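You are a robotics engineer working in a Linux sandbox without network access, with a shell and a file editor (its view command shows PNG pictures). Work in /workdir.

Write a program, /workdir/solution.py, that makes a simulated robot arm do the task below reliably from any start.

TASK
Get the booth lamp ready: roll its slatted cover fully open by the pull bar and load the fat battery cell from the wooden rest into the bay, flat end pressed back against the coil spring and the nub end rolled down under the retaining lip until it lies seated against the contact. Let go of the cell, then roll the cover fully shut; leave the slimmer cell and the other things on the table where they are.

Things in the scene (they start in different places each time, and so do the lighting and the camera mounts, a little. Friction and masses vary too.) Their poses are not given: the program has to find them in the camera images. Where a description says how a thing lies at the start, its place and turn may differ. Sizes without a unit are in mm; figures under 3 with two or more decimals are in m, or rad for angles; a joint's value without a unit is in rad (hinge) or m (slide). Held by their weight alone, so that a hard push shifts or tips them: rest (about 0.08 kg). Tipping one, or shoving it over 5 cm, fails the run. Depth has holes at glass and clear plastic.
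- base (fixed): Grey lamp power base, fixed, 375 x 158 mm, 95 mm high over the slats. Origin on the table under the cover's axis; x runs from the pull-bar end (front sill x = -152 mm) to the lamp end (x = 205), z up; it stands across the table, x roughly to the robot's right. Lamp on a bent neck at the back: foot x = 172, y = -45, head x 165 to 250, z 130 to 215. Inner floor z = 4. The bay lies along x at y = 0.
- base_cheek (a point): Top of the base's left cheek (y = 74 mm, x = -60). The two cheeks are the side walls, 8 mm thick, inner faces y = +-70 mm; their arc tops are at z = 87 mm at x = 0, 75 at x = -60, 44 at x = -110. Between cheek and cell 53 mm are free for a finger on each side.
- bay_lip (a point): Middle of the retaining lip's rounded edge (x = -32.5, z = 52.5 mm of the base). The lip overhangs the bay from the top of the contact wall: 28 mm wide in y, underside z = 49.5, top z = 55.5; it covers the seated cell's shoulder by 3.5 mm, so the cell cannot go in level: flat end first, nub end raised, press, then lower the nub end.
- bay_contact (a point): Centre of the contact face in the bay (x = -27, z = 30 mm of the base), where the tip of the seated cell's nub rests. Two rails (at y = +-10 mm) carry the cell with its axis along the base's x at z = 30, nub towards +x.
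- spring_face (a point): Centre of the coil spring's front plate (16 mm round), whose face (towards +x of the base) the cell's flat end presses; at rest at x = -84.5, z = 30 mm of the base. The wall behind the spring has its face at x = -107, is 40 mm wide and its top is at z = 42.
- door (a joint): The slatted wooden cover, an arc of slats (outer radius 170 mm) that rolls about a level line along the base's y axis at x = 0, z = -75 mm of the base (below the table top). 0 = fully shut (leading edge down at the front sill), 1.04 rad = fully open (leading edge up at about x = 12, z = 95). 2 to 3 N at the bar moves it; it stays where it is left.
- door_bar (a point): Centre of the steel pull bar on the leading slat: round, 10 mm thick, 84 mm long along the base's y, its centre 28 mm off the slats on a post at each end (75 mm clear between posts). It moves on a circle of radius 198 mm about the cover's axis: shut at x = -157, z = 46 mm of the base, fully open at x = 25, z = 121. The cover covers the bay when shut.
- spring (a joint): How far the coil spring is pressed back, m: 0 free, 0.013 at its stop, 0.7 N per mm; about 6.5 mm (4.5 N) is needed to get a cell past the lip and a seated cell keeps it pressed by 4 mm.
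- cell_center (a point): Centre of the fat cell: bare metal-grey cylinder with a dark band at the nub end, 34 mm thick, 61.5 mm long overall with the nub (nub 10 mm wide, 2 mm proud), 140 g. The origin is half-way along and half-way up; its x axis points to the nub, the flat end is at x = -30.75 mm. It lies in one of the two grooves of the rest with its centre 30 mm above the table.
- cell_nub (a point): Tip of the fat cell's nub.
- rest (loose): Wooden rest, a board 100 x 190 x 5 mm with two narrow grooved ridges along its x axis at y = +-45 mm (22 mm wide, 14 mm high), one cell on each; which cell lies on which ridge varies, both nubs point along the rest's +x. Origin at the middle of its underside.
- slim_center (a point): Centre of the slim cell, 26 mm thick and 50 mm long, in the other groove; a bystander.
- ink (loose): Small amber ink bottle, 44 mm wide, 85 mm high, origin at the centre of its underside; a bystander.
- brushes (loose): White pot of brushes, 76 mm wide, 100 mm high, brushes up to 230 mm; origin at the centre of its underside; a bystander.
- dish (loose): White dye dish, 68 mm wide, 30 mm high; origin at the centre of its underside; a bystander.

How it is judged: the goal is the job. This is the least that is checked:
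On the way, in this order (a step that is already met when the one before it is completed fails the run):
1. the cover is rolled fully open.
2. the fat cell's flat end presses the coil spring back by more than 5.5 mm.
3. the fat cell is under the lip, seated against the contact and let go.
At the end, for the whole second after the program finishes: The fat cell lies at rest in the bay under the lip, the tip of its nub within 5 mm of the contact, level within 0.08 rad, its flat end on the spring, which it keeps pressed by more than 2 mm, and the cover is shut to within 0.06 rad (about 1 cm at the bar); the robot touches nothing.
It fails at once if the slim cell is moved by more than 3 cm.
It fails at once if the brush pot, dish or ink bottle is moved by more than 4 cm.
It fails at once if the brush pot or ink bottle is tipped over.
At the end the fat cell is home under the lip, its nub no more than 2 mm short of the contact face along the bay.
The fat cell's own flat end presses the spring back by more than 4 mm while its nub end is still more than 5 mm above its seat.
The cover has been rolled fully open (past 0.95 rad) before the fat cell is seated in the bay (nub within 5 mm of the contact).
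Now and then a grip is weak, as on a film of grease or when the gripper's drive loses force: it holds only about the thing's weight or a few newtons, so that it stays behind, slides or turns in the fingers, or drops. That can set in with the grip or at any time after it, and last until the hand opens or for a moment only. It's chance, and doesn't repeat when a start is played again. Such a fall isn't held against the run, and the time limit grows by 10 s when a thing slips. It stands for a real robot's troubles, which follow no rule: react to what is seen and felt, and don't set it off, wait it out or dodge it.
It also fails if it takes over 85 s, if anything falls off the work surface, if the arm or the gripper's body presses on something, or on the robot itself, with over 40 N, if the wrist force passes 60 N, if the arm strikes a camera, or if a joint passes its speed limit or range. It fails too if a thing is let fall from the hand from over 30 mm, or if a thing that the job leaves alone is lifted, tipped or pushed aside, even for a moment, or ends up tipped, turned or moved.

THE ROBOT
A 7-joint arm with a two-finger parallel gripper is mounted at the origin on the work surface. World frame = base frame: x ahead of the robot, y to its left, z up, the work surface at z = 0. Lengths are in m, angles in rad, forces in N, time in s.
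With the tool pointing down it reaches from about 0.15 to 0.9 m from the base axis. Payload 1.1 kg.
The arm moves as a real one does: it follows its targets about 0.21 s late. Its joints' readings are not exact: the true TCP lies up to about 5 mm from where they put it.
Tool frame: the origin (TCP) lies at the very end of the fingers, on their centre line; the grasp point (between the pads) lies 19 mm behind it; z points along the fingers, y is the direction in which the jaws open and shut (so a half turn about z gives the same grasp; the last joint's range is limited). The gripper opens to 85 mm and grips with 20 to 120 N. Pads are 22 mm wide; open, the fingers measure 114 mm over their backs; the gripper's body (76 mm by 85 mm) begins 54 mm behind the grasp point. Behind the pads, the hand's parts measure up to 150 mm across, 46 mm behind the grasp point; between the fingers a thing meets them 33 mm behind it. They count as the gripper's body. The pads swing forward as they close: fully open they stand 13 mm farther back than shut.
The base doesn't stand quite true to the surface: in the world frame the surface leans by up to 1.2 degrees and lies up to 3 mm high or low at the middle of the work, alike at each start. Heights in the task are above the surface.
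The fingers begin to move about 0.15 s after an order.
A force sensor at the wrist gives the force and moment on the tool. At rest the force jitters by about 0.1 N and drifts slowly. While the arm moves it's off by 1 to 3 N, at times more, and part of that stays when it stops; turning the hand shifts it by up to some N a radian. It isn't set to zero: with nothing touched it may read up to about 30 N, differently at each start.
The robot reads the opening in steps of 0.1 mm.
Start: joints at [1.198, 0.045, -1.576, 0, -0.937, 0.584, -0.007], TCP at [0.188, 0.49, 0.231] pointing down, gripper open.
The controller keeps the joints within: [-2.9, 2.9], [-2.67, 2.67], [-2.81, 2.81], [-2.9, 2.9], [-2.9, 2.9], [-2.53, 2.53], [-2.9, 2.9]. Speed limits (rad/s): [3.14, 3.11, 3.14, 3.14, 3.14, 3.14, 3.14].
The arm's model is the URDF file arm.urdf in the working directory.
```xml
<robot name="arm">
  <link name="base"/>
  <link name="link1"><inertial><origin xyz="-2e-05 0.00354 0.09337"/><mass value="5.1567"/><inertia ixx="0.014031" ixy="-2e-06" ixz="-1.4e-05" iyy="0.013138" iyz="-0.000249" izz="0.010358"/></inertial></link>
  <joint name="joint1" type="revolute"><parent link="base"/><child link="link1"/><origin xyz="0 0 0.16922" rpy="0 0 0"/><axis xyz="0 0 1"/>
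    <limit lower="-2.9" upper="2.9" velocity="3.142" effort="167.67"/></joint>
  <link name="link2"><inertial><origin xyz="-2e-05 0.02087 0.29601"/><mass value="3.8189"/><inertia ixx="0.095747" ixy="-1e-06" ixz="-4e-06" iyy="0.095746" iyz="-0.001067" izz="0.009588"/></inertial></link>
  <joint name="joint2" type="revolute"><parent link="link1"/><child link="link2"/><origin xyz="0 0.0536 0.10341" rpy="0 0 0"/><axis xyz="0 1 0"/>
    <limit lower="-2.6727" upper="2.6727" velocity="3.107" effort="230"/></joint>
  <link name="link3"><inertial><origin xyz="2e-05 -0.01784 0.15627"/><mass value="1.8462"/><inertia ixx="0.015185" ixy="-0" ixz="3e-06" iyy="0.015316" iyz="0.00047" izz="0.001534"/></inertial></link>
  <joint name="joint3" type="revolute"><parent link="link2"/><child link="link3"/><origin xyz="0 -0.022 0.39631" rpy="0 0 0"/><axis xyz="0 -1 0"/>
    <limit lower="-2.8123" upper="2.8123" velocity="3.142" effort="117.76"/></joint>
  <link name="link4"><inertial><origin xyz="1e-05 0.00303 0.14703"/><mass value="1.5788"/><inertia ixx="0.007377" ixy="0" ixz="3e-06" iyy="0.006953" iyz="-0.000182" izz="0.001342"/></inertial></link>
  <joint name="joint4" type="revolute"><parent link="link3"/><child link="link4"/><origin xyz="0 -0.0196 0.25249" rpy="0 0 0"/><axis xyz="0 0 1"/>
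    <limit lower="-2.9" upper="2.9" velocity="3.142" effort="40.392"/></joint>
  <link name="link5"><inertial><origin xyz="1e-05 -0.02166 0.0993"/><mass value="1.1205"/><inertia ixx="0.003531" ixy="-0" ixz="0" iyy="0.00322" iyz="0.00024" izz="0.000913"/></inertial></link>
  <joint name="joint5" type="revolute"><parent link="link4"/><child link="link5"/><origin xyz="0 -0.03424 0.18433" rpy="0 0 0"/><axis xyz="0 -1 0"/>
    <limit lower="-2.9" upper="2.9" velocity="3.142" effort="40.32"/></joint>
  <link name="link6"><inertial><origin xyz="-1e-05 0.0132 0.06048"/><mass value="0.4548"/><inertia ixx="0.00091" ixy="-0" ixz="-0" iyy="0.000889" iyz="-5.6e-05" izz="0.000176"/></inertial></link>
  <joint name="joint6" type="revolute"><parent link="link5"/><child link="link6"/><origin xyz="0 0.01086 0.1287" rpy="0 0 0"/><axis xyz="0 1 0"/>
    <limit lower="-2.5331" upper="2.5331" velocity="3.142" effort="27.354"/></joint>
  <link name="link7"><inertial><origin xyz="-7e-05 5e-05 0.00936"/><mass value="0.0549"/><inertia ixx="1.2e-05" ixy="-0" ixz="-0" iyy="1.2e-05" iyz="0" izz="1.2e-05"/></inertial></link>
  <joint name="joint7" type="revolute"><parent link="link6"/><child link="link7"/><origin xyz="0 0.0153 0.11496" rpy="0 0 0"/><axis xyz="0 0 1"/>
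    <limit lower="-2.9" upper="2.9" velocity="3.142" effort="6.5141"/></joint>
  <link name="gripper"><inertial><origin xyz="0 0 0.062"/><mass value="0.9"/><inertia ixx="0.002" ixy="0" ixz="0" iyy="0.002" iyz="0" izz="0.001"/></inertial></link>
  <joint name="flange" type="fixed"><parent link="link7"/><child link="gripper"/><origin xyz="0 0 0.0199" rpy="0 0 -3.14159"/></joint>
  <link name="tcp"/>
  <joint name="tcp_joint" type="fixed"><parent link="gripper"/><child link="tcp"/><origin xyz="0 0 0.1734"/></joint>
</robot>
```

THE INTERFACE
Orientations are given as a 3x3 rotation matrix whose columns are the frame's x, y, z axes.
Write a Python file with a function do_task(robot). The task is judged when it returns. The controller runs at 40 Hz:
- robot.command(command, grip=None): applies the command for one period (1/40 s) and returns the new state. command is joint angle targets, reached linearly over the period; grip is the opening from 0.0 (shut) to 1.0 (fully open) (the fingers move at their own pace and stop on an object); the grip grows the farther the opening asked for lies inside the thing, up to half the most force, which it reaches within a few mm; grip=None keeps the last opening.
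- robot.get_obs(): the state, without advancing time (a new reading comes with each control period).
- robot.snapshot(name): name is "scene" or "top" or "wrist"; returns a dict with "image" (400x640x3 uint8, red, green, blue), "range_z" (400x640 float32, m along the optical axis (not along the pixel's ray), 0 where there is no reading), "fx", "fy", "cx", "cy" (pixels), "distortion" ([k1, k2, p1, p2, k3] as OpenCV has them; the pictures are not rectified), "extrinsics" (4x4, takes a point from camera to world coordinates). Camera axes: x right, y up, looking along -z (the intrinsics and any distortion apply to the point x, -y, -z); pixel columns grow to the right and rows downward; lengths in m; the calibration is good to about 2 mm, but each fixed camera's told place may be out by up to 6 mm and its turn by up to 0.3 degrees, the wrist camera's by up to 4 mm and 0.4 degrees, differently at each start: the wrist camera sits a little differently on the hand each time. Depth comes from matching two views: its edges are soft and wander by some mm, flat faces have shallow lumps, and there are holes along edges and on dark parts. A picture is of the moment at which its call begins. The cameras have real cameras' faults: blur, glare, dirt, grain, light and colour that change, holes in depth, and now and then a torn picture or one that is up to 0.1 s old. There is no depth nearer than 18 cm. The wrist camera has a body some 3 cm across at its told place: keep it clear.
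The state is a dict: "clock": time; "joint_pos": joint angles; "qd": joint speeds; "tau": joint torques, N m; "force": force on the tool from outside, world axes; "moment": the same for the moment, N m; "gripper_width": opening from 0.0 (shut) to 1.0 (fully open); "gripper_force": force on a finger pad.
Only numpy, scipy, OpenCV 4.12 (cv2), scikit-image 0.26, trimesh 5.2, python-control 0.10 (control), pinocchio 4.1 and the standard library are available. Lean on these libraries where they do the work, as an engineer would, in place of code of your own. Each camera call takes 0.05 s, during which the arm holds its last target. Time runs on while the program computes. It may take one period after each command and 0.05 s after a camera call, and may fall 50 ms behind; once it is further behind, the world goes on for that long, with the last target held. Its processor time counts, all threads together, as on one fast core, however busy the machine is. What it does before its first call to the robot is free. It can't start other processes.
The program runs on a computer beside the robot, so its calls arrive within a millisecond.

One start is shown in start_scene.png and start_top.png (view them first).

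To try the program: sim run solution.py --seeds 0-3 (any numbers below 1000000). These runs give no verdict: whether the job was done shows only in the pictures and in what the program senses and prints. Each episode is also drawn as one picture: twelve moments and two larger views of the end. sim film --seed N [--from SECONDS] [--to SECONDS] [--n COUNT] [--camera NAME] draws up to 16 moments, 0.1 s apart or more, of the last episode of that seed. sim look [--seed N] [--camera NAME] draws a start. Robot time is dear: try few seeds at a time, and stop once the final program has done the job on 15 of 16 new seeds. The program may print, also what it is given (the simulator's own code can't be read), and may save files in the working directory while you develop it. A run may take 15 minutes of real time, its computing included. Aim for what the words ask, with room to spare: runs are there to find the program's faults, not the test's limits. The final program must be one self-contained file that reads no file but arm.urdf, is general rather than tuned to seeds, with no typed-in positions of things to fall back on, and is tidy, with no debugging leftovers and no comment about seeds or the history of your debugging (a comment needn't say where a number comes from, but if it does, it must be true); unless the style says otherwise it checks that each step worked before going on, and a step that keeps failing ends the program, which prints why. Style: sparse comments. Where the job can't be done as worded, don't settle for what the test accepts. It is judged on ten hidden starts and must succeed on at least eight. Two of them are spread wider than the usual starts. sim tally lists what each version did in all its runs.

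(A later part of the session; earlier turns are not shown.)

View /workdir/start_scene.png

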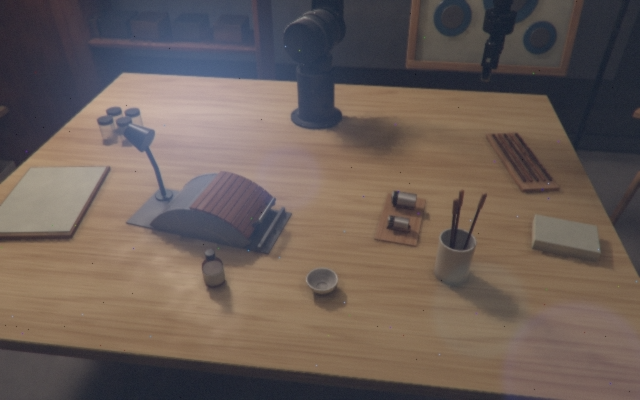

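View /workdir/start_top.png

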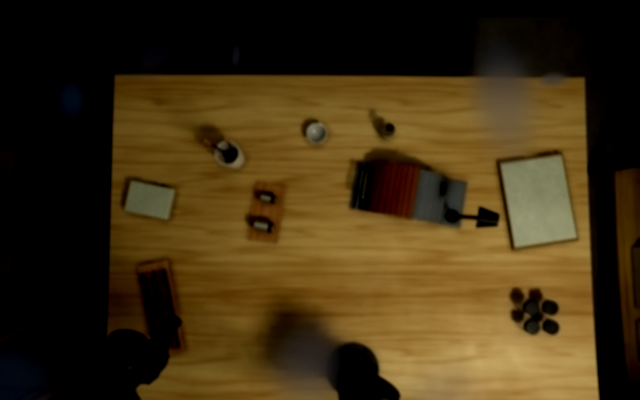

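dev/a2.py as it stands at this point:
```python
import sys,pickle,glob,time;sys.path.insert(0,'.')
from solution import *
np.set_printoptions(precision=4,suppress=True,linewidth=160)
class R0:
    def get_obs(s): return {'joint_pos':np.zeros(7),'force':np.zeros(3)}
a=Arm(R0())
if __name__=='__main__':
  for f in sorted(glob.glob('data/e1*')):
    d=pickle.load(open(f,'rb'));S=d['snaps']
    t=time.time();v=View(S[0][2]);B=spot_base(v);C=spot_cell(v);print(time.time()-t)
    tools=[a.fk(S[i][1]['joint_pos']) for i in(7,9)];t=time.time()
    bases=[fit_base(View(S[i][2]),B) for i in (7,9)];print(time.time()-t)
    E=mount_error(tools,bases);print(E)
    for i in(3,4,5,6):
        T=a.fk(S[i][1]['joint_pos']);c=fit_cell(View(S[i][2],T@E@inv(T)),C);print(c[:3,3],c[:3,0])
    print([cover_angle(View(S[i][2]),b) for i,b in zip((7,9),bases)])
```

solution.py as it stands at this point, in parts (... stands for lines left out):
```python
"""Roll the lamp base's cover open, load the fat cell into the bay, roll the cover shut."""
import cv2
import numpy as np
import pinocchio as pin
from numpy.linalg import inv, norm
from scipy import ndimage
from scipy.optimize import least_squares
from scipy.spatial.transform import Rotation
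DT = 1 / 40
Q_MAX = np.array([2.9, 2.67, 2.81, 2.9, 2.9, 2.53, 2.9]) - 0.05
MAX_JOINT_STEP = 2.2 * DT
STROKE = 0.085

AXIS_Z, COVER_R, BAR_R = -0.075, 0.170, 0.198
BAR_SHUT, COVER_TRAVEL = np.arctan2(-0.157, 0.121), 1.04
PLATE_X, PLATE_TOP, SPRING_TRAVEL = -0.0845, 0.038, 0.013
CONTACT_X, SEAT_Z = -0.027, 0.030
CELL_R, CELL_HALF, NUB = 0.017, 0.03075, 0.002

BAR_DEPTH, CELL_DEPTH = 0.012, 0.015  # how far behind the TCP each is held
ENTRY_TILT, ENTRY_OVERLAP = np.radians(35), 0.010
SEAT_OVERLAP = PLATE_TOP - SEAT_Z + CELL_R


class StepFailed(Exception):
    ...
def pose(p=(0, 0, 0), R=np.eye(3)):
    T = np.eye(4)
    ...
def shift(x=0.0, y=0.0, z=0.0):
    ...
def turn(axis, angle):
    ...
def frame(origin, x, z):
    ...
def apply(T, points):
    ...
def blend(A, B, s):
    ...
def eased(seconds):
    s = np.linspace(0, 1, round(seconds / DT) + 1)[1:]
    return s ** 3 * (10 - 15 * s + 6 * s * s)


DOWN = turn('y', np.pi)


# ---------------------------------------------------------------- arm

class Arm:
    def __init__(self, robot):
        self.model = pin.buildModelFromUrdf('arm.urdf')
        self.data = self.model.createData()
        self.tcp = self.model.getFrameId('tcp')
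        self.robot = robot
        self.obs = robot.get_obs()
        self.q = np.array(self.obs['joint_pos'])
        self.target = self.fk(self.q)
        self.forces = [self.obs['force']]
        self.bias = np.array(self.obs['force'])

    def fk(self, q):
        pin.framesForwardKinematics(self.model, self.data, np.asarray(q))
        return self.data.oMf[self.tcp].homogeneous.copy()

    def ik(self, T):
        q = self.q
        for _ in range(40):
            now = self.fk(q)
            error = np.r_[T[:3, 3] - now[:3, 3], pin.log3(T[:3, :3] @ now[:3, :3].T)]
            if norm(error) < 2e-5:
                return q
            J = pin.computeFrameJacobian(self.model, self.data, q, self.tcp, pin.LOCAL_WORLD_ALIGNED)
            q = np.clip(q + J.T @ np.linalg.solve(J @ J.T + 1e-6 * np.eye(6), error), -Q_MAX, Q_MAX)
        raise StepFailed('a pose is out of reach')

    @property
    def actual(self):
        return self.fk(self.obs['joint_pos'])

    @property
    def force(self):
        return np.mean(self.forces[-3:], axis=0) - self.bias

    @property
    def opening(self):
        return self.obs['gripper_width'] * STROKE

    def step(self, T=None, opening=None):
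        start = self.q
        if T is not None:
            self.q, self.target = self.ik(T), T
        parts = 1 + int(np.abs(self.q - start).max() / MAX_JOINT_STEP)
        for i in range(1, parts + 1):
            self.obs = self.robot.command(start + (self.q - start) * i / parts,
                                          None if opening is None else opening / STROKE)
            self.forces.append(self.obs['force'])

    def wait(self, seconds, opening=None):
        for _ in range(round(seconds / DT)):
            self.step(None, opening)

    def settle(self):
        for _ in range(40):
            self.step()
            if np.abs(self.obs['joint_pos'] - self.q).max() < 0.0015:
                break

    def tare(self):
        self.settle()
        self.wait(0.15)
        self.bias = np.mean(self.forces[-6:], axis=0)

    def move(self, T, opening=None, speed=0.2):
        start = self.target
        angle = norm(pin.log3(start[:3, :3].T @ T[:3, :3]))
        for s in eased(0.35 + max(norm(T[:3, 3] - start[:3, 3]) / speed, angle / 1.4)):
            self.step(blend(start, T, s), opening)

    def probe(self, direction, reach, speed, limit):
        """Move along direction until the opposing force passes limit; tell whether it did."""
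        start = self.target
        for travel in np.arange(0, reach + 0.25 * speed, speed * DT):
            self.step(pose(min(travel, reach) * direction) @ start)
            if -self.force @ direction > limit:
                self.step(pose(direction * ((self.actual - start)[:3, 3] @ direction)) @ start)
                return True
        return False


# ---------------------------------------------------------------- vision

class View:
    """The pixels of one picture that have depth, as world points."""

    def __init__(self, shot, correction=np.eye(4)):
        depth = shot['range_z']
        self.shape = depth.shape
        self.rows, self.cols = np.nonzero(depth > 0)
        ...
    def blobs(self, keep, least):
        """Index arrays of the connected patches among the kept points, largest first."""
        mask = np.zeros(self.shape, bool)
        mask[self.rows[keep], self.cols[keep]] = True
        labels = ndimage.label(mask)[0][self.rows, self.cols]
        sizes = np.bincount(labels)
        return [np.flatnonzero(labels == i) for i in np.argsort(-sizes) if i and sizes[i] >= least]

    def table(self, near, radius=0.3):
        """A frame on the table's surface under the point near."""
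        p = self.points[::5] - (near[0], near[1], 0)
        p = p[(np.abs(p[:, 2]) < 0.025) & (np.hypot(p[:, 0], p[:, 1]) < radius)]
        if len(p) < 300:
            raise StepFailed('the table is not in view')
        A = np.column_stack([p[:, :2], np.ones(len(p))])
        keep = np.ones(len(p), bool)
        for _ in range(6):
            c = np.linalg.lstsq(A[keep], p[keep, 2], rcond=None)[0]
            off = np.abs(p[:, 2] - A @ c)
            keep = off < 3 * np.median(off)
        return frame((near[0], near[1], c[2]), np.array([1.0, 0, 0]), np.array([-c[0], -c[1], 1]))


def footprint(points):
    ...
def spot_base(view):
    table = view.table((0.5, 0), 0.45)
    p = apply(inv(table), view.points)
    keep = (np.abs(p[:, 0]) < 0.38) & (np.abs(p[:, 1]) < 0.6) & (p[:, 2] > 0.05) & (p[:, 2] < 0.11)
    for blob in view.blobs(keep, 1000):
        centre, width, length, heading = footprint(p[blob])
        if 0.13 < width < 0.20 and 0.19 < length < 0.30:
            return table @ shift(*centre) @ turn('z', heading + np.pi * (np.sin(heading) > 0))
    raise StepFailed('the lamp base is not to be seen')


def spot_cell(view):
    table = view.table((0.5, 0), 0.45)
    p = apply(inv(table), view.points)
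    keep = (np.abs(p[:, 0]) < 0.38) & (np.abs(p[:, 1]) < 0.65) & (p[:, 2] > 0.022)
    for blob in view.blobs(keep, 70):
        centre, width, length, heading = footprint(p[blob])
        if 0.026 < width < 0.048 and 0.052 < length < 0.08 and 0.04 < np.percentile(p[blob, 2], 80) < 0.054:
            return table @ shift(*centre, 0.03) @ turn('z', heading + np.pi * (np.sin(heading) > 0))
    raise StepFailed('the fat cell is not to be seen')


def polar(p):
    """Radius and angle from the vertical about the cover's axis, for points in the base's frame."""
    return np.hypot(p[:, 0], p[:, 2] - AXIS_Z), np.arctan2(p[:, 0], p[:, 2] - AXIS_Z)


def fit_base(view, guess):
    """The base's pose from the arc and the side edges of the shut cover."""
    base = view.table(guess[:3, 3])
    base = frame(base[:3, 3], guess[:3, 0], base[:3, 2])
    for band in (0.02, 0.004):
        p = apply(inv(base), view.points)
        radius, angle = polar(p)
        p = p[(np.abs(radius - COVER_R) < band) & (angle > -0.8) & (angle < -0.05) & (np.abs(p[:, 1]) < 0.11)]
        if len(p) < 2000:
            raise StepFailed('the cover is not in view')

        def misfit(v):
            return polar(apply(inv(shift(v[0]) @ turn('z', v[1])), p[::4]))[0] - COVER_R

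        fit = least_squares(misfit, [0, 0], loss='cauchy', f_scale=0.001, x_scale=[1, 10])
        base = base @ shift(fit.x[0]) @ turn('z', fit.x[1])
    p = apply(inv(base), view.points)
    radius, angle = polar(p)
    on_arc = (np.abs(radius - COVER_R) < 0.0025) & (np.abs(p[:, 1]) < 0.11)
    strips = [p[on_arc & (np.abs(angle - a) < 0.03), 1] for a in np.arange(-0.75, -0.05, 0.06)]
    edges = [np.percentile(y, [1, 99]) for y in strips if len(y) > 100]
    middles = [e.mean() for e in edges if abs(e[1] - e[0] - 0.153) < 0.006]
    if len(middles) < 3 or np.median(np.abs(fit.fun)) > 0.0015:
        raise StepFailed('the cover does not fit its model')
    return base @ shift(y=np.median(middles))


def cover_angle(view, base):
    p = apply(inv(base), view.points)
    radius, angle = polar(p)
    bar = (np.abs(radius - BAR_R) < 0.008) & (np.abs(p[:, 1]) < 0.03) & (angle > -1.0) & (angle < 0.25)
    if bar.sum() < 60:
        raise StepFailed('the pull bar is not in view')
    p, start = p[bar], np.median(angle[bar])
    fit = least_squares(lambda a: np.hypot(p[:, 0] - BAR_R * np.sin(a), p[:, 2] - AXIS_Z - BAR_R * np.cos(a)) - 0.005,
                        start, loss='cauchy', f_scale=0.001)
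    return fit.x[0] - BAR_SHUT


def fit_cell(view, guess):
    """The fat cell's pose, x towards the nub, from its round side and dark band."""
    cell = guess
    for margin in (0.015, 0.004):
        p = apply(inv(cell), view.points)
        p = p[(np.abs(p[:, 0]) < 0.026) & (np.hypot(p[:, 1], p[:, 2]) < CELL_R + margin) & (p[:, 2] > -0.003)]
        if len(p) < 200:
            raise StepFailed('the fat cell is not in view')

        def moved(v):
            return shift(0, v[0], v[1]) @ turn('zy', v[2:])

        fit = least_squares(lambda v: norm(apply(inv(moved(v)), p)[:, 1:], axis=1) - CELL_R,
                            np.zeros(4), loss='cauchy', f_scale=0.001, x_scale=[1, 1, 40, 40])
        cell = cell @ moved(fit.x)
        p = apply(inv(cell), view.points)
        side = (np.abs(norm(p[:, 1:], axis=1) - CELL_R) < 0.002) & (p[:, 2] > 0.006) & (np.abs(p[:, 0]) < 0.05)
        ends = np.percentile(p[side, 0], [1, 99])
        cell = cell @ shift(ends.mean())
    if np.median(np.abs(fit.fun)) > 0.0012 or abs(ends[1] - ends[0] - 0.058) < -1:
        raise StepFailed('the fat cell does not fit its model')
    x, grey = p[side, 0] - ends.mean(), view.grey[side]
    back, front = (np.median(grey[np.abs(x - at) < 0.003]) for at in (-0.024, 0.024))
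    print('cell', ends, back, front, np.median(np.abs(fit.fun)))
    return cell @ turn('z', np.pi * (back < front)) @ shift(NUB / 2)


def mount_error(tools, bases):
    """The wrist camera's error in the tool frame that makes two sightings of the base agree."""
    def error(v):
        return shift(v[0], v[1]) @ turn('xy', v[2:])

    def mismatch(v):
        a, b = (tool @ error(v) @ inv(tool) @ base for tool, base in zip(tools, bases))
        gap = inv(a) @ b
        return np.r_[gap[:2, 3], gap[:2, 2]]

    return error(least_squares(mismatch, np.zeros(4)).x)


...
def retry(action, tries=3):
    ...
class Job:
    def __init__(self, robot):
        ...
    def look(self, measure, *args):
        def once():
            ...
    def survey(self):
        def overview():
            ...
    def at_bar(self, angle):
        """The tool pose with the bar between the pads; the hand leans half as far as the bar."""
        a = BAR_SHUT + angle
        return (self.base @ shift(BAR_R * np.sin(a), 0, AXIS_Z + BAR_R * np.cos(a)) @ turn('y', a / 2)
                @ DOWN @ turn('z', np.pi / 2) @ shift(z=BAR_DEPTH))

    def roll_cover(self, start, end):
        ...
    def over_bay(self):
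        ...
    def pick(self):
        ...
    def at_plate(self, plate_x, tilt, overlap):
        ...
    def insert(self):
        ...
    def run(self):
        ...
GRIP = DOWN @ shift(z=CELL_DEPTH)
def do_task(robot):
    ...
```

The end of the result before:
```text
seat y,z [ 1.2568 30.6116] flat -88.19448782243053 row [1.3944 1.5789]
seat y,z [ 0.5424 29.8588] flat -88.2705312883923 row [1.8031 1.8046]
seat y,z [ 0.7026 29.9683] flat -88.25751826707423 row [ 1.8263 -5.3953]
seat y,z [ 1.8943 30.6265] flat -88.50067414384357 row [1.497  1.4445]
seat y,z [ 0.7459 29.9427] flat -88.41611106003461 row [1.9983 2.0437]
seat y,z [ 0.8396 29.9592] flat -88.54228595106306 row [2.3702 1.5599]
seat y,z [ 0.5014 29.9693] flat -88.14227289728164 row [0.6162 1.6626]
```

```bash
cd /workdir; cp solution.py dev/v1.py; cat > solution.py <<'E'
"""Roll the lamp base's cover open, load the fat cell into the bay, roll the cover shut."""
import itertools

import cv2
import numpy as np
import pinocchio as pin
from numpy.linalg import inv, norm
from scipy import ndimage
from scipy.optimize import least_squares
from scipy.spatial.transform import Rotation

DT = 1 / 40
LAG = 0.21
Q_MAX = np.array([2.9, 2.67, 2.81, 2.9, 2.9, 2.53, 2.9]) - 0.03
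MAX_JOINT_STEP = 2.2 * DT
MAX_SPIN = 2.7
STROKE = 0.085

# In the base's frame.
AXIS_Z, COVER_R, BAR_R = -0.075, 0.170, 0.198
BAR_SHUT, COVER_TRAVEL = np.arctan2(-0.157, 0.121), 1.04
PLATE_FREE, PLATE_STOP, PLATE_TOP = -0.0845, -0.0975, 0.038
CONTACT_X, SEAT_Z = -0.027, 0.030

CELL_R, CELL_HALF = 0.017, 0.03075
BAR_DEPTH, CELL_DEPTH = 0.012, 0.018  # how far behind the TCP each is held
# Overlap: how far up the flat end, from its rim, the spring plate's top edge bears.
ENTRY_TILT, ENTRY_OVERLAP = np.radians(35), 0.010
SEAT_OVERLAP = PLATE_TOP - SEAT_Z + CELL_R
EDGE_BIAS = 0.001  # the cover's depth edges lie this far to the left in the wrist picture


class StepFailed(Exception):
    pass


def retry(action, tries=3):
    for left in reversed(range(tries)):
        try:
            return action()
        except StepFailed as failure:
            if not left:
                raise
            print('Trying again:', failure)


# ---------------------------------------------------------------- geometry

def pose(p=(0, 0, 0), R=np.eye(3)):
    T = np.eye(4)
    T[:3, :3], T[:3, 3] = R, p
    return T


def shift(x=0.0, y=0.0, z=0.0):
    return pose((x, y, z))


def turn(axes, angles):
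    return pose(R=Rotation.from_euler(axes, angles).as_matrix())


def frame(origin, x, up):
    """A frame with its x axis along x and its z axis as near to up as can be."""
    x, y = x / norm(x), np.cross(up, x)
    y = y / norm(y)
    return pose(origin, np.column_stack([x, y, np.cross(x, y)]))


def apply(T, points):
    return np.asarray(points) @ T[:3, :3].T + T[:3, 3]


def blend(A, B, s):
    w = pin.log3(A[:3, :3].T @ B[:3, :3])
    return pose(A[:3, 3] + s * (B[:3, 3] - A[:3, 3]), A[:3, :3] @ pin.exp3(s * w))


def eased(seconds):
    s = np.linspace(0, 1, round(seconds / DT) + 1)[1:]
    return s ** 3 * (10 - 15 * s + 6 * s * s)


def spin(tool):
    """The hand's turn about the vertical, 0 with the camera facing away from the robot."""
    return np.angle(complex(*tool[:2, 0]) / complex(*tool[:2, 3]))


def spun(tool, angle):
    return pose(tool[:3, 3], (turn('z', angle) @ tool)[:3, :3])


def polar(p):
    """Radius and angle from the vertical about the cover's axis, for points in the base's frame."""
    return np.hypot(p[:, 0], p[:, 2] - AXIS_Z), np.arctan2(p[:, 0], p[:, 2] - AXIS_Z)


def in_hands_way(p, opening):
    """Which points, given in the tool frame, the hand would meet on its way in."""
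    x, y, back = np.abs(p[:, 0]), np.abs(p[:, 1]), -p[:, 2]
    half = opening / 2
    outer = np.interp(back, [0, 0.02, 0.053, 0.1], [half + 0.009, half + 0.014, half + 0.033, 0.07])
    fingers = (back > -0.001) & (x < np.where(back < 0.04, 0.013, 0.022)) & (y < outer)
    body = (back > 0.07) & (x < 0.041) & (y < 0.046)
    camera = (back > 0.12) & (np.abs(p[:, 0] - 0.074) < 0.022) & (y < 0.027)
    return fingers & ((y > half - 0.001) | (back > 0.05)) | body | camera


DOWN = turn('y', np.pi)
QUARTER = turn('z', np.pi / 2)


# ---------------------------------------------------------------- arm

class Arm:
    def __init__(self, robot):
        self.model = pin.buildModelFromUrdf('arm.urdf')
        self.data = self.model.createData()
        self.tcp = self.model.getFrameId('tcp')
        self.robot = robot
        self.obs = robot.get_obs()
        self.q = np.array(self.obs['joint_pos'])
        self.target = self.fk(self.q)
        self.forces = [self.obs['force']]
        self.bias = np.array(self.obs['force'])

    def fk(self, q):
        pin.framesForwardKinematics(self.model, self.data, np.asarray(q))
        return self.data.oMf[self.tcp].homogeneous.copy()

    def ik(self, T):
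        q = self.q
        for _ in range(40):
            now = self.fk(q)
            error = np.r_[T[:3, 3] - now[:3, 3], pin.log3(T[:3, :3] @ now[:3, :3].T)]
            if norm(error) < 2e-5:
                return q
            J = pin.computeFrameJacobian(self.model, self.data, q, self.tcp, pin.LOCAL_WORLD_ALIGNED)
            q = np.clip(q + J.T @ np.linalg.solve(J @ J.T + 1e-6 * np.eye(6), error), -Q_MAX, Q_MAX)
        raise StepFailed('a pose is out of reach')

    @property
    def actual(self):
        return self.fk(self.obs['joint_pos'])

    @property
    def force(self):
        return np.mean(self.forces[-3:], axis=0) - self.bias

    @property
    def opening(self):
        return self.obs['gripper_width'] * STROKE

    def step(self, T=None, opening=None):
        start = self.q
        if T is not None:
            self.q, self.target = self.ik(T), T
        parts = 1 + int(np.abs(self.q - start).max() / MAX_JOINT_STEP)
        for i in range(1, parts + 1):
            self.obs = self.robot.command(start + (self.q - start) * i / parts,
                                          None if opening is None else opening / STROKE)
            self.forces.append(self.obs['force'])

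    def wait(self, seconds, opening=None):
        for _ in range(round(seconds / DT)):
            self.step(None, opening)

    def settle(self):
        for _ in range(30):
            self.step()
            if np.abs(self.obs['joint_pos'] - self.q).max() < 0.0015:
                break

    def tare(self):
        self.wait(0.15)
        self.bias = np.mean(self.forces[-6:], axis=0)

    def move(self, T, opening=None, speed=0.22, limit=np.inf):
        """Move straight to T; stop and fail if the force changes by more than limit."""
        swing = spin(T) - spin(self.target)
        if abs(swing) > 2.6:  # the short way round might pass the last joint's stop
            self.move(spun(self.target, swing / 2), opening)
        start, before = self.target, self.force
        angle = norm(pin.log3(start[:3, :3].T @ T[:3, :3]))
        for s in eased(0.35 + max(norm(T[:3, 3] - start[:3, 3]) / speed, angle / 1.4)):
            self.step(blend(start, T, s), opening)
            if norm(self.force - before) > limit:
                self.step(self.actual)
                raise StepFailed('the hand met something on its way')

    def probe(self, direction, reach, speed, done):
        """Move along direction until done() holds; tell whether it came to that."""
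        start = self.target
        for travel in np.arange(0, reach + LAG * speed, speed * DT):
            self.step(pose(min(travel, reach) * direction) @ start)
            if done():
                self.step(pose(np.clip(travel - LAG * speed, 0, reach) * direction) @ start)
                return True
        return False

    def withdraw(self, distance, speed=0.22):
        self.move(self.target @ shift(z=-distance), speed=speed)


# ---------------------------------------------------------------- vision

class View:
    """The pixels of one picture that have depth, as world points."""

    def __init__(self, shot, correction=np.eye(4)):
        self.depth = shot['range_z']
        self.camera = correction @ shot['extrinsics']
        self.rows, self.cols = np.nonzero(self.depth > 0)
        if len(self.rows) < 10000:
            raise StepFailed('the picture has hardly any depth')
        K = np.array([[shot['fx'], 0, shot['cx']], [0, shot['fy'], shot['cy']], [0, 0, 1]])
        pixels = np.stack([self.cols, self.rows], axis=1).astype(np.float32)[:, None]
        rays = cv2.undistortPoints(pixels, K, np.asarray(shot['distortion']))[:, 0]
        z = self.depth[self.rows, self.cols]
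        self.points = apply(self.camera, np.column_stack([rays[:, 0] * z, -rays[:, 1] * z, -z]))
        self.grey = shot['image'][self.rows, self.cols].mean(axis=1)

    def blobs(self, keep, least):
        """Index arrays of the connected patches among the kept points, largest first."""
        mask = np.zeros(self.depth.shape, bool)
        mask[self.rows[keep], self.cols[keep]] = True
        labels = ndimage.label(mask)[0][self.rows, self.cols]
        sizes = np.bincount(labels)
        return [np.flatnonzero(labels == i) for i in np.argsort(-sizes) if i and sizes[i] >= least]

    def changed(self, earlier, by):
        """Which points differ from an earlier view from the same place."""
        nearest = ndimage.minimum_filter(np.where(earlier.depth > 0, earlier.depth, 9), 3)
        return (nearest - self.depth)[self.rows, self.cols] > by

    def table(self, near, radius):
        """A frame on the table's surface under the point near."""
        p = self.points[::5] - (near[0], near[1], 0)
        p = p[(np.abs(p[:, 2]) < 0.025) & (np.hypot(p[:, 0], p[:, 1]) < radius)]
        if len(p) < 300:
            raise StepFailed('the table is not in view')
        A = np.column_stack([p[:, :2], np.ones(len(p))])
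        keep = np.ones(len(p), bool)
        for _ in range(6):
            c = np.linalg.lstsq(A[keep], p[keep, 2], rcond=None)[0]
            off = np.abs(p[:, 2] - A @ c)
            keep = off < 3 * np.median(off)
        return frame((near[0], near[1], c[2]), np.array([1, 0, c[0]]), np.array([-c[0], -c[1], 1]))


def table_things(view, keep, low, high, least):
    """Pose (x along it, towards the robot's right), width, length and height of each patch."""
    table = view.table((0.5, 0), 0.45)
    p = apply(inv(table), view.points)
    keep = keep & (np.abs(p[:, 0]) < 0.4) & (np.abs(p[:, 1]) < 0.7) & (p[:, 2] > low) & (p[:, 2] < high)
    for blob in view.blobs(keep, least):
        centre, (a, b), angle = cv2.minAreaRect(p[blob, :2].astype(np.float32))
        heading = np.radians(angle + 90 * (a < b))
        heading += np.pi * (np.sin(heading) > 0)
        yield table @ shift(*centre) @ turn('z', heading), min(a, b), max(a, b), np.percentile(p[blob, 2], 80)


def spot_base(view):
    for place, width, length, _ in table_things(view, True, 0.05, 0.11, 800):
        if 0.13 < width < 0.20 and 0.17 < length < 0.30:
            return place
    raise StepFailed('the lamp base is not to be seen')


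def spot_cell(view, keep=True, top=2 * CELL_R + 0.013):
    """The patch most like the fat cell, whose top is expected at the height top."""
    found = [(norm([width - 0.035, length - 0.064, 2 * (height - top)]), place @ shift(z=height + 0.001 - CELL_R))
             for place, width, length, height in table_things(view, keep, 0.022, 1, 50)]
    misfit, place = min(found, key=lambda f: f[0], default=(1, None))
    if misfit > 0.03:
        raise StepFailed('the fat cell is not to be seen')
    return place


def fit_base(view, guess):
    """The base's pose from the arc and the side edges of the cover."""
    table = view.table(guess[:3, 3], 0.3)
    base = table @ turn('z', np.arctan2(*(inv(table) @ guess)[1::-1, 0]))

    def moved(v):
        return shift(v[0]) @ turn('z', v[1])

    for band in (0.02, 0.004):
        p = apply(inv(base), view.points)
        radius, angle = polar(p)
        p = p[(np.abs(radius - COVER_R) < band) & (angle > -0.8) & (angle < -0.05) & (np.abs(p[:, 1]) < 0.11)][::4]
        if len(p) < 400:
            raise StepFailed('the cover is not in view')
        fit = least_squares(lambda v: polar(apply(inv(moved(v)), p))[0] - COVER_R,
                            [0, 0], loss='cauchy', f_scale=0.001, x_scale=[1, 10])
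        base = base @ moved(fit.x)
    p = apply(inv(base), view.points)
    radius, angle = polar(p)
    on_arc = (np.abs(radius - COVER_R) < 0.0025) & (np.abs(p[:, 1]) < 0.11)
    strips = [p[on_arc & (np.abs(angle - a) < 0.03), 1] for a in np.arange(-0.75, 0, 0.06)]
    edges = [np.percentile(y, [1, 99]) for y in strips if len(y) > 100]
    middles = [e.mean() for e in edges if abs(e[1] - e[0] - 0.153) < 0.006]
    if len(middles) < 2 or np.median(np.abs(fit.fun)) > 0.0015:
        raise StepFailed('the cover does not fit its model')
    return base @ shift(y=np.median(middles) + EDGE_BIAS * view.camera[:3, 0] @ base[:3, 1])


def cover_angle(view, base):
    p = apply(inv(base), view.points)
    radius, angle = polar(p)
    bar = (np.abs(radius - BAR_R) < 0.008) & (np.abs(p[:, 1]) < 0.034) & (angle > -1.0) & (angle < 0.25)
    if bar.sum() < 50:
        raise StepFailed('the pull bar is not in view')
    x, z = p[bar, 0], p[bar, 2] - AXIS_Z
    fit = least_squares(lambda a: np.hypot(x - BAR_R * np.sin(a), z - BAR_R * np.cos(a)) - 0.005,
                        np.median(angle[bar]), loss='cauchy', f_scale=0.001)
    return fit.x[0] - BAR_SHUT


def fit_cell(view, guess, keep=slice(None)):
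    """The fat cell's pose, x towards the nub, from its round side and its dark band."""
    def moved(v):
        return shift(0, v[0], v[1]) @ turn('zy', v[2:])

    cell, points, grey = guess, view.points[keep], view.grey[keep]
    for margin in (0.015, 0.004):
        p = apply(inv(cell), points)
        p = p[(np.abs(p[:, 0]) < 0.025) & (norm(p[:, 1:], axis=1) < CELL_R + margin) & (p[:, 2] > 0)]
        if len(p) < 200:
            raise StepFailed('the fat cell is not in view')
        fit = least_squares(lambda v: norm(apply(inv(moved(v)), p)[:, 1:], axis=1) - CELL_R,
                            np.zeros(4), loss='cauchy', f_scale=0.001, x_scale=[1, 1, 40, 40])
        cell = cell @ moved(fit.x)
        cell = frame(cell[:3, 3], cell[:3, 0], (0, 0, 1))
        p = apply(inv(cell), points)
        side = (np.abs(norm(p[:, 1:], axis=1) - CELL_R) < 0.002) & (p[:, 2] > 0.006) & (np.abs(p[:, 0]) < 0.05)
        if side.sum() < 200:
            raise StepFailed('the fat cell does not fit its model')
        ends = np.percentile(p[side, 0], [1, 99])
        cell = cell @ shift(ends.mean())
    half = (ends[1] - ends[0]) / 2
    if np.median(np.abs(fit.fun)) > 0.001 or not 0.0255 < half < 0.033:
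        raise StepFailed('the fat cell does not fit its model')
    x, grey = p[side, 0] - ends.mean(), grey[side]
    back, front = (np.median(grey[np.argsort(np.abs(x - at))[:60]]) for at in (0.004 - half, half - 0.004))
    return cell @ turn('z', np.pi * (back < front)) @ shift(CELL_HALF - half - 0.0008)


def mount_error(tools, bases):
    """The wrist camera's error in the tool frame that makes two sightings of the base agree."""
    def error(v):
        return shift(v[0], v[1]) @ turn('xy', v[2:])

    def mismatch(v):
        a, b = (tool @ error(v) @ inv(tool) @ base for tool, base in zip(tools, bases))
        gap = inv(a) @ b
        return np.r_[gap[:2, 3], gap[:2, 2]]

    v = least_squares(mismatch, np.zeros(4)).x
    if norm(v[:2]) > 0.009 or norm(v[2:]) > 0.02:
        raise StepFailed('two sightings of the base disagree')
    return error(v)


def rim_offset(shot, rim):
    """Pixel rows from where the held cell's rim should be (rim, camera frame) to where it is.

    The held cell is too near for depth, so it shows as a sharp hole. None if the rim can't be made out.
    """
    u, v = shot['cx'] - shot['fx'] * rim[0] / rim[2], shot['cy'] + shot['fy'] * rim[1] / rim[2]
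    top = int(v) - 20
    seen = shot['range_z'][top:top + 80, int(u) - 20:int(u) + 8] > 0
    if seen[:12].mean() < 0.4:
        return None
    last = np.sort((seen * np.arange(80)[:, None]).max(axis=0))
    return top + last[-10:-1].mean() - v


# ---------------------------------------------------------------- the job

class Job:
    def __init__(self, robot):
        self.robot = robot
        self.arm = Arm(robot)
        self.parked = self.arm.target
        self.mount = np.eye(4)
        self.camera = self.base = self.groove = self.overview = self.empty_bay = None
        self.grip = self.rim_seen = None

    @property
    def along(self):
        return self.base[:3, 0]

    @property
    def up(self):
        return self.base[:3, 2]

    def look(self, measure):
        def once():
            self.arm.settle()
            tool = self.arm.actual
            return measure(View(self.robot.snapshot('wrist'), tool @ self.mount @ inv(tool)))
        return retry(once)

    def rise_to(self, height):
        climb = height - self.arm.target[2, 3]
        if climb > 0:
            self.arm.move(shift(z=climb) @ self.arm.target)

    def over_cover(self):
        return self.base @ shift(-0.06, -0.03, 0.17) @ DOWN

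    def over_bay(self):
        return self.base @ shift(-0.025, 0, 0.155) @ DOWN

    def survey(self):
        self.overview = View(self.robot.snapshot('top'))
        self.base, self.groove = spot_base(self.overview), spot_cell(self.overview)
        self.camera = inv(self.arm.actual) @ self.robot.snapshot('wrist')['extrinsics']
        tools, bases = [], []
        for tool in (self.over_cover(), self.over_cover() @ QUARTER):
            self.arm.move(tool, speed=0.3)
            bases.append(self.look(lambda view: fit_base(view, self.base)))
            tools.append(self.arm.actual)
        self.mount = mount_error(tools, bases)
        self.base = tools[0] @ self.mount @ inv(tools[0]) @ bases[0]

    # -- cover

    def at_bar(self, angle):
        """The tool pose with the bar between the pads; the hand leans half as far as the bar."""
        a = BAR_SHUT + angle
        return (self.base @ shift(BAR_R * np.sin(a), 0, AXIS_Z + BAR_R * np.cos(a)) @ turn('y', a / 2)
                @ DOWN @ QUARTER @ shift(z=BAR_DEPTH))

    def pull_bar(self, start, end):
        arm, sense = self.arm, np.sign(end - start)
        arm.move(self.at_bar(start) @ shift(z=-0.05), 0.028)
        arm.move(self.at_bar(start), speed=0.12, limit=12)
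        arm.settle()
        arm.tare()
        arm.wait(0.3, 0.012)  # the jaws cage the bar, so it can turn and slide between them
        near = end - sense * min(0.015, abs(end - start))
        for angle in start + (near - start) * eased(0.5 + 2 * abs(near - start)):
            arm.step(self.at_bar(angle))
            if norm(arm.force) > 22:
                break
        else:
            for angle in near + sense * np.arange(0, 0.06, 0.05 * DT):
                arm.step(self.at_bar(angle))
                a = BAR_SHUT + angle
                if -sense * arm.force @ (np.cos(a) * self.along - np.sin(a) * self.up) > 7:
                    break
        arm.move(self.at_bar(angle - sense * 0.015), 0.028)

    def roll_cover(self, angle, end, lookout):
        """Roll the cover from angle to its stop at end and check it from the pose lookout."""
        for _ in range(3):
            try:
                self.pull_bar(angle, end)
            except StepFailed as failure:
                print('The bar was missed:', failure)
            self.arm.withdraw(0.05)
            self.arm.move(lookout, STROKE)
            angle = self.look(lambda view: cover_angle(view, self.base))
            if abs(angle - end) < 0.025:
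                return
            print(f'The cover is at {angle:.3f} rad, not {end:.2f}')
        raise StepFailed('the cover does not roll to its stop')

    # -- finding and picking the cell

    def view_cell(self, guess):
        tool = frame(guess[:3, 3], np.cross(guess[:3, 1], self.up), self.up) @ shift(0.01, 0, 0.11) @ DOWN
        if abs(spin(tool)) > MAX_SPIN:
            tool = spun(tool, np.pi)
        self.rise_to(0.13)
        self.arm.move(tool, 0.052, speed=0.26)
        return self.look(lambda view: (fit_cell(view, guess), view))

    def cell_in_base(self, view):
        """The cell's pose and the view, or None if nothing new lies in the base."""
        p = apply(inv(self.base), view.points)
        new = view.changed(self.empty_bay, 0.005) & (np.abs(p[:, 0] + 0.08) < 0.1) & (np.abs(p[:, 1]) < 0.07)
        blobs = view.blobs(new, 400)
        if not blobs:
            return None
        points = view.points[blobs[0]]
        axis = np.linalg.svd(points - points.mean(axis=0), full_matrices=False)[2][0]
        return fit_cell(view, frame(points.mean(axis=0), axis, self.up) @ shift(z=-0.012), new), view

    def search(self):
        """Find the cell wherever it has come to lie: in the base, on the rest or on the table."""
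        self.rise_to(0.14)
        self.arm.move(self.over_bay(), STROKE, speed=0.26)
        found = self.look(self.cell_in_base)
        if found:
            return found
        for tool in (self.over_bay(), self.parked):
            self.arm.move(tool, speed=0.3)
            self.arm.settle()
            view = View(self.robot.snapshot('top'))
            p = apply(inv(self.base), view.points)
            outside = (np.abs(p[:, 0]) > 0.16) | (np.abs(p[:, 1]) > 0.085)
            near_groove = norm(view.points - self.groove[:3, 3], axis=1) < 0.06
            try:
                guess = spot_cell(view, outside & (view.changed(self.overview, 0.01) | near_groove), 0.04)
                return self.view_cell(guess)
            except StepFailed as failure:
                print('Searching:', failure)
        raise StepFailed('the fat cell is lost')

    def plan_grasp(self, cell, view):
        """The cell's frame, rolled about its axis for a free approach, with the depth and opening."""
        p = apply(inv(cell), view.points)
        others = view.points[(norm(p, axis=1) < 0.25) & ((norm(p[:, 1:], axis=1) > CELL_R + 0.004) | (np.abs(p[:, 0]) > 0.04))]
        excess = spin(cell @ DOWN) - np.clip(spin(cell @ DOWN), -MAX_SPIN, MAX_SPIN)
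        cell = spun(cell, -excess)  # the jaws turn the cell the rest of the way
        clear = (inv(self.base) @ cell)[2, 3] - 0.004
        for roll, depth, opening in itertools.product((0, 0.2, -0.2, 0.4, -0.4), (CELL_DEPTH, 0.012, 0.007), (0.052, 0.043)):
            rolled = cell @ turn('x', roll)
            tool = rolled @ DOWN @ shift(z=depth)
            low = depth * np.cos(roll) + (opening / 2 + 0.009) * abs(np.sin(roll))
            if low < clear and in_hands_way(apply(inv(tool), others), opening).sum() < 12:
                return rolled, depth, opening
        raise StepFailed('the fat cell lies where the fingers cannot get at it')

    def close_on_cell(self):
        arm = self.arm
        arm.tare()
        for opening in np.arange(0.038, 0.029, -0.001):
            arm.step(None, opening)
        arm.wait(0.3, 0.02)

    def grasp(self, cell, view):
        arm = self.arm
        cell, depth, opening = self.plan_grasp(cell, view)
        self.grip, self.rim_seen = DOWN @ shift(z=depth), None
        arm.move(cell @ self.grip @ shift(z=-0.045), opening, limit=15)
        arm.move(cell @ self.grip, speed=0.1, limit=12)
        arm.settle()
        self.close_on_cell()
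        return cell

    def holding(self):
        return abs(self.arm.opening - 2 * CELL_R) < 0.005

    def held_fast(self):
        """Whether the cell is firmly in the jaws and still where it was gripped."""
        if not self.holding() or self.arm.obs['gripper_force'] < 25:
            return False
        rim = apply(inv(self.grip @ self.mount @ self.camera), (-CELL_HALF, 0, -CELL_R))
        for _ in range(2):
            offset = rim_offset(self.robot.snapshot('wrist'), rim)
            if offset is None:
                return True
            expected, tolerance = (1.8, 2.5) if self.rim_seen is None else (self.rim_seen, 1.7)
            if abs(offset - expected) < tolerance:
                self.rim_seen = offset if self.rim_seen is None else self.rim_seen
                return True
        return False

    def put_down(self, place):
        arm = self.arm
        above = shift(z=0.022) @ place @ self.grip
        if norm((arm.target - above)[:2, 3]) > 0.02:
            self.rise_to(0.085)
            arm.move(shift(z=0.035) @ above, speed=0.18)
        if self.holding():
            arm.move(above)
            arm.settle()
            arm.tare()
            arm.probe(-self.up, 0.024, 0.025, lambda: arm.force @ self.up > 4)
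        arm.wait(0.5, 0.038)
        arm.wait(0.25, 0.048)

    def carry(self, source):
        """Take the cell from source to the spring; if it slips, lay it back and return False."""
        arm = self.arm
        entry = (self.base @ shift(PLATE_FREE + 0.003, 0, PLATE_TOP) @ turn('y', -ENTRY_TILT)
                 @ shift(CELL_HALF, 0, CELL_R - ENTRY_OVERLAP) @ self.grip)
        lifted = shift(z=0.035) @ arm.target
        route = [lifted, self.base @ shift(-0.215, 0, 0.095) @ turn('y', -0.3) @ self.grip, pose(0.035 * self.up) @ entry]
        if not self.on_rest(source):
            route.insert(1, shift(z=0.12 - lifted[2, 3]) @ lifted)
        for tool in route:
            arm.move(tool, speed=0.2)
            arm.wait(0.1)
            if not self.held_fast():
                print('The cell slipped in the fingers' if self.holding() else 'The cell is not in the hand')
                if self.holding():
                    self.put_down(source if tool is lifted else self.groove)
                return False
        arm.move(entry, speed=0.08, limit=12)
        arm.settle()
        arm.tare()
        return True

    def on_rest(self, cell):
        return norm((cell - self.groove)[:3, 3]) < 0.02

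    # -- loading the bay

    def press_spring(self):
        """Press the spring to its stop; False if the force stalls because the cell slides."""
        arm, start, travels, forces = self.arm, self.arm.actual, [], []

        def done():
            travels.append((start - arm.actual)[:3, 3] @ self.along)
            forces.append(arm.force @ self.along)
            stalled = travels[-1] > 0.01 and forces[-1] - np.interp(travels[-1] - 0.004, travels, forces) < 0.7
            return forces[-1] > 10.5 or stalled

        arm.probe(-self.along, 0.032, 0.013, done)
        return forces[-1] > 10.5

    def roll_down(self, tilt, overlap):
        """Level the cell about the spring plate's edge; return the tilt, overlap and success."""
        arm = self.arm
        pivot = self.base @ shift(PLATE_STOP - 0.004, 0, PLATE_TOP)
        hand = inv(pivot @ turn('y', -tilt) @ shift(z=-overlap)) @ arm.target
        x = z = 0
        for s in eased(0.8 + 2.6 * abs(tilt)):
            now = tilt * (1 - s), overlap + (SEAT_OVERLAP - 0.002 - overlap) * s ** 1.5
            push, lift = arm.force @ self.along, arm.force @ self.up
            if push < 6.5 or norm(arm.force) > 32:
                arm.step(arm.actual)
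                return *now, False
            x = max(0, x + 0.0015 * DT * (push - np.clip(push, 10.5, 12)))
            z += 0.002 * DT * max(lift - 14, 0)
            arm.step(pivot @ shift(x, 0, z) @ turn('y', -now[0]) @ shift(z=-now[1]) @ hand)
        return *now, True

    def renew_grip(self):
        """Unload the spring, then loosen the jaws, which still guide the cell, and grip anew."""
        arm = self.arm
        arm.probe(self.along, max(arm.force @ self.along, 0) / 0.55 + 0.0e0 if False else 0.002 + max(arm.force @ self.along, 0) / 550,
                  0.02, lambda: arm.force @ self.along < 1.5)
        arm.wait(0.4, 0.039)
        self.close_on_cell()

    def seat(self, tilt, overlap):
        arm = self.arm
        for _ in range(3):
            if not self.holding():
                break
            if self.press_spring():
                tilt, overlap, level = self.roll_down(tilt, overlap)
                if level:
                    arm.wait(0.25)
                    rails = min(arm.force @ self.up + 4, 9)
                    arm.probe(-self.up, 0.01, 0.008, lambda: arm.force @ self.up > rails)
                    arm.move(pose(0.0105 * self.along) @ arm.target, speed=0.025)
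                    arm.wait(0.2)
                    break
            print('The cell gave way against the spring')
            self.renew_grip()
        arm.wait(0.4, 0.046)
        arm.withdraw(0.06)

    def bay_state(self, cell):
        """The tilt and overlap of a cell that lies on the spring plate along the bay, else None."""
        local = inv(self.base) @ cell
        tilt = np.arcsin(local[2, 0])
        edge = apply(inv(local), (local[0, 3] - CELL_HALF, 0, PLATE_TOP))
        overlap = CELL_R + (PLATE_TOP - apply(local, (-CELL_HALF, 0, 0))[2]) / np.cos(tilt)
        in_line = local[0, 0] > 0.7 and abs(local[1, 0]) < 0.25 and abs(local[1, 3]) < 0.008
        return (tilt, overlap) if in_line and overlap > 0.004 and tilt > -0.3 and -0.08 < local[0, 3] < -0.045 else None

    def seated(self, cell):
        local = inv(self.base) @ cell
        off = np.abs(apply(local, (CELL_HALF, 0, 0)) - (CONTACT_X, 0, SEAT_Z))
        return local[0, 0] > np.cos(0.06) and (off < (0.0018, 0.003, 0.003)).all()

    def load_cell(self):
        cell, view = self.view_cell(self.groove)
        self.groove = cell
        for _ in range(4):
            state, in_groove = self.bay_state(cell), False
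            try:
                cell = self.grasp(cell, view)
                if state:
                    self.seat(*state)
                elif self.carry(cell):
                    self.seat(ENTRY_TILT, ENTRY_OVERLAP)
                else:
                    in_groove = self.on_rest(self.arm.target @ inv(self.grip) if self.arm.opening > 0.04 else
                                             shift(z=-0.035) @ self.arm.target @ inv(self.grip))
            except StepFailed as failure:
                print('Loading failed:', failure)
                if self.holding():
                    self.put_down(self.groove)
            try:
                cell, view = self.view_cell(self.groove) if in_groove else self.search()
            except StepFailed:
                if not in_groove:
                    raise
                cell, view = self.search()
            if self.seated(cell):
                return
        raise StepFailed('the fat cell does not seat')

    def run(self):
        retry(self.survey)
        self.roll_cover(self.look(lambda view: cover_angle(view, self.base)), COVER_TRAVEL, self.over_bay())
        self.empty_bay = self.look(lambda view: view)
        self.load_cell()
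        self.roll_cover(COVER_TRAVEL, 0, self.over_cover() @ QUARTER)


def do_task(robot):
    try:
        Job(robot).run()
        print('Done: the cell is seated and the cover is shut')
    except StepFailed as failure:
        print('Stopped:', failure)
E
python - <<'E'
s=open('/workdir/solution.py').read()
s=s.replace("""        arm.probe(self.along, max(arm.force @ self.along, 0) / 0.55 + 0.0e0 if False else 0.002 + max(arm.force @ self.along, 0) / 550,
                  0.02, lambda: arm.force @ self.along < 1.5)
""","""        pressed = max(arm.force @ self.along, 0) / SPRING_RATE
        arm.probe(self.along, pressed + 0.003, 0.02, lambda: arm.force @ self.along < 1.5)
""")
s=s.replace("CONTACT_X, SEAT_Z = -0.027, 0.030\n","CONTACT_X, SEAT_Z = -0.027, 0.030\nSPRING_RATE = 700\n")
s=s.replace("        edge = apply(inv(local), (local[0, 3] - CELL_HALF, 0, PLATE_TOP))\n","")
a=s.index("    def load_cell");b=s.index("    def run(")
s=s[:a]+'''    def find_cell(self):
        if norm((self.arm.target - self.groove)[:2, 3]) < 0.03:
            try:
                return self.view_cell(self.groove)
            except StepFailed as failure:
                print('Not on the rest:', failure)
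        return self.search()

    def load_cell(self):
        cell, view = self.view_cell(self.groove)
        self.groove = cell
        for _ in range(4):
            state, plan = self.bay_state(cell), self.plan_grasp(cell, view)
            try:
                self.grasp(*plan)
                if state:
                    self.seat(*state)
                elif self.carry(plan[0]):
                    self.seat(ENTRY_TILT, ENTRY_OVERLAP)
            except StepFailed as failure:
                print('Loading failed:', failure)
                if self.holding():
                    self.put_down(self.groove)
            cell, view = self.find_cell()
            if self.seated(cell):
                return
            print('The cell is not seated yet')
        raise StepFailed('the fat cell does not seat')

'''+s[b:]
s=s.replace("""    def grasp(self, cell, view):
        arm = self.arm
        cell, depth, opening = self.plan_grasp(cell, view)
""","""    def grasp(self, cell, depth, opening):
        arm = self.arm
""").replace("""        self.close_on_cell()
        return cell
""","""        self.close_on_cell()
""")
s=s.replace("""        if not self.on_rest(source):
""","""        if norm((source - self.groove)[:3, 3]) > 0.02:
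""").replace("""    def on_rest(self, cell):
        return norm((cell - self.groove)[:3, 3]) < 0.02

""","")
open('/workdir/solution.py','w').write(s)
E
cat > dev/a5.py <<'E'
import sys,pickle,glob;sys.path.insert(0,'.');sys.path.insert(0,'dev')
from a2 import *
for fn in sorted(glob.glob('data/t_*'))[:7]:
  d=pickle.load(open(fn,'rb'));S=d['snaps']
  v=View(S[0][2]);B=spot_base(v);C=spot_cell(v);T=[a.fk(o['joint_pos']) for n,o,s in S]
  bases=[fit_base(View(S[i][2]),B) for i in(1,2)];E=mount_error(T[1:3],bases);B=T[1]@E@inv(T[1])@bases[0]
  V=lambda i:View(S[i][2],T[i]@E@inv(T[i]))
  j=Job(R0());j.base=B
  c=fit_cell(V(5),C);t=time.time();pl=j.plan_grasp(c,V(5))
  cam=inv(T[1])@S[1][2]['extrinsics'];rim=apply(inv(DOWN@shift(z=.015)@E@cam),(-CELL_HALF,0,-CELL_R))
  print(E[:2,3],c[:3,3]-C[:3,3],c[:3,0],(inv(c)@pl[0])[2,1].round(2),pl[1:],round(time.time()-t,3),[rim_offset(S[i][2],rim) for i in (7,8)])
E
python dev/a5.py
```

```text
[ 0.003  -0.0027] [-0.0028 -0.0023 -0.0051] [ 0.1503 -0.9886  0.003 ] -0.0 (0.018, 0.052) 0.075 [np.float64(0.5639863027970762), np.float64(0.7862085250193047)]
[0.002  0.0013] [ 0.0032 -0.0074  0.0009] [-0.0704 -0.9975  0.0092] 0.0 (0.018, 0.052) 0.085 [np.float64(1.0669276544257968), np.float64(1.0669276544257968)]
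[ 0.0033 -0.0019] [-0.0019 -0.0059 -0.0071] [-0.3194 -0.9476  0.0041] -0.0 (0.018, 0.052) 0.066 [np.float64(1.0706174474283046), np.float64(1.0706174474283046)]
[ 0.0002 -0.0014] [ 0.0006  0.0011 -0.0062] [-0.251  -0.9679  0.0095] 0.0 (0.018, 0.052) 0.059 [np.float64(0.7416964767414811), np.float64(0.7416964767414811)]
[-0.0001 -0.0016] [ 0.002  -0.0035 -0.0001] [-0.2319 -0.9727 -0.0012] 0.0 (0.018, 0.052) 0.062 [np.float64(1.2916500986009964), np.float64(1.2916500986009964)]
[-0.0023 -0.0024] [-0.0001 -0.0024 -0.0005] [-0.3277 -0.9448  0.0012] -0.0 (0.018, 0.052) 0.061 [np.float64(1.5978278144291949), np.float64(0.8200500366514234)]
[ 0.0008 -0.0028] [ 0.0022 -0.0034 -0.0026] [-0.125  -0.9921  0.0055] 0.0 (0.018, 0.052) 0.061 [np.float64(0.6311805951384599), np.float64(0.6311805951384599)]
```

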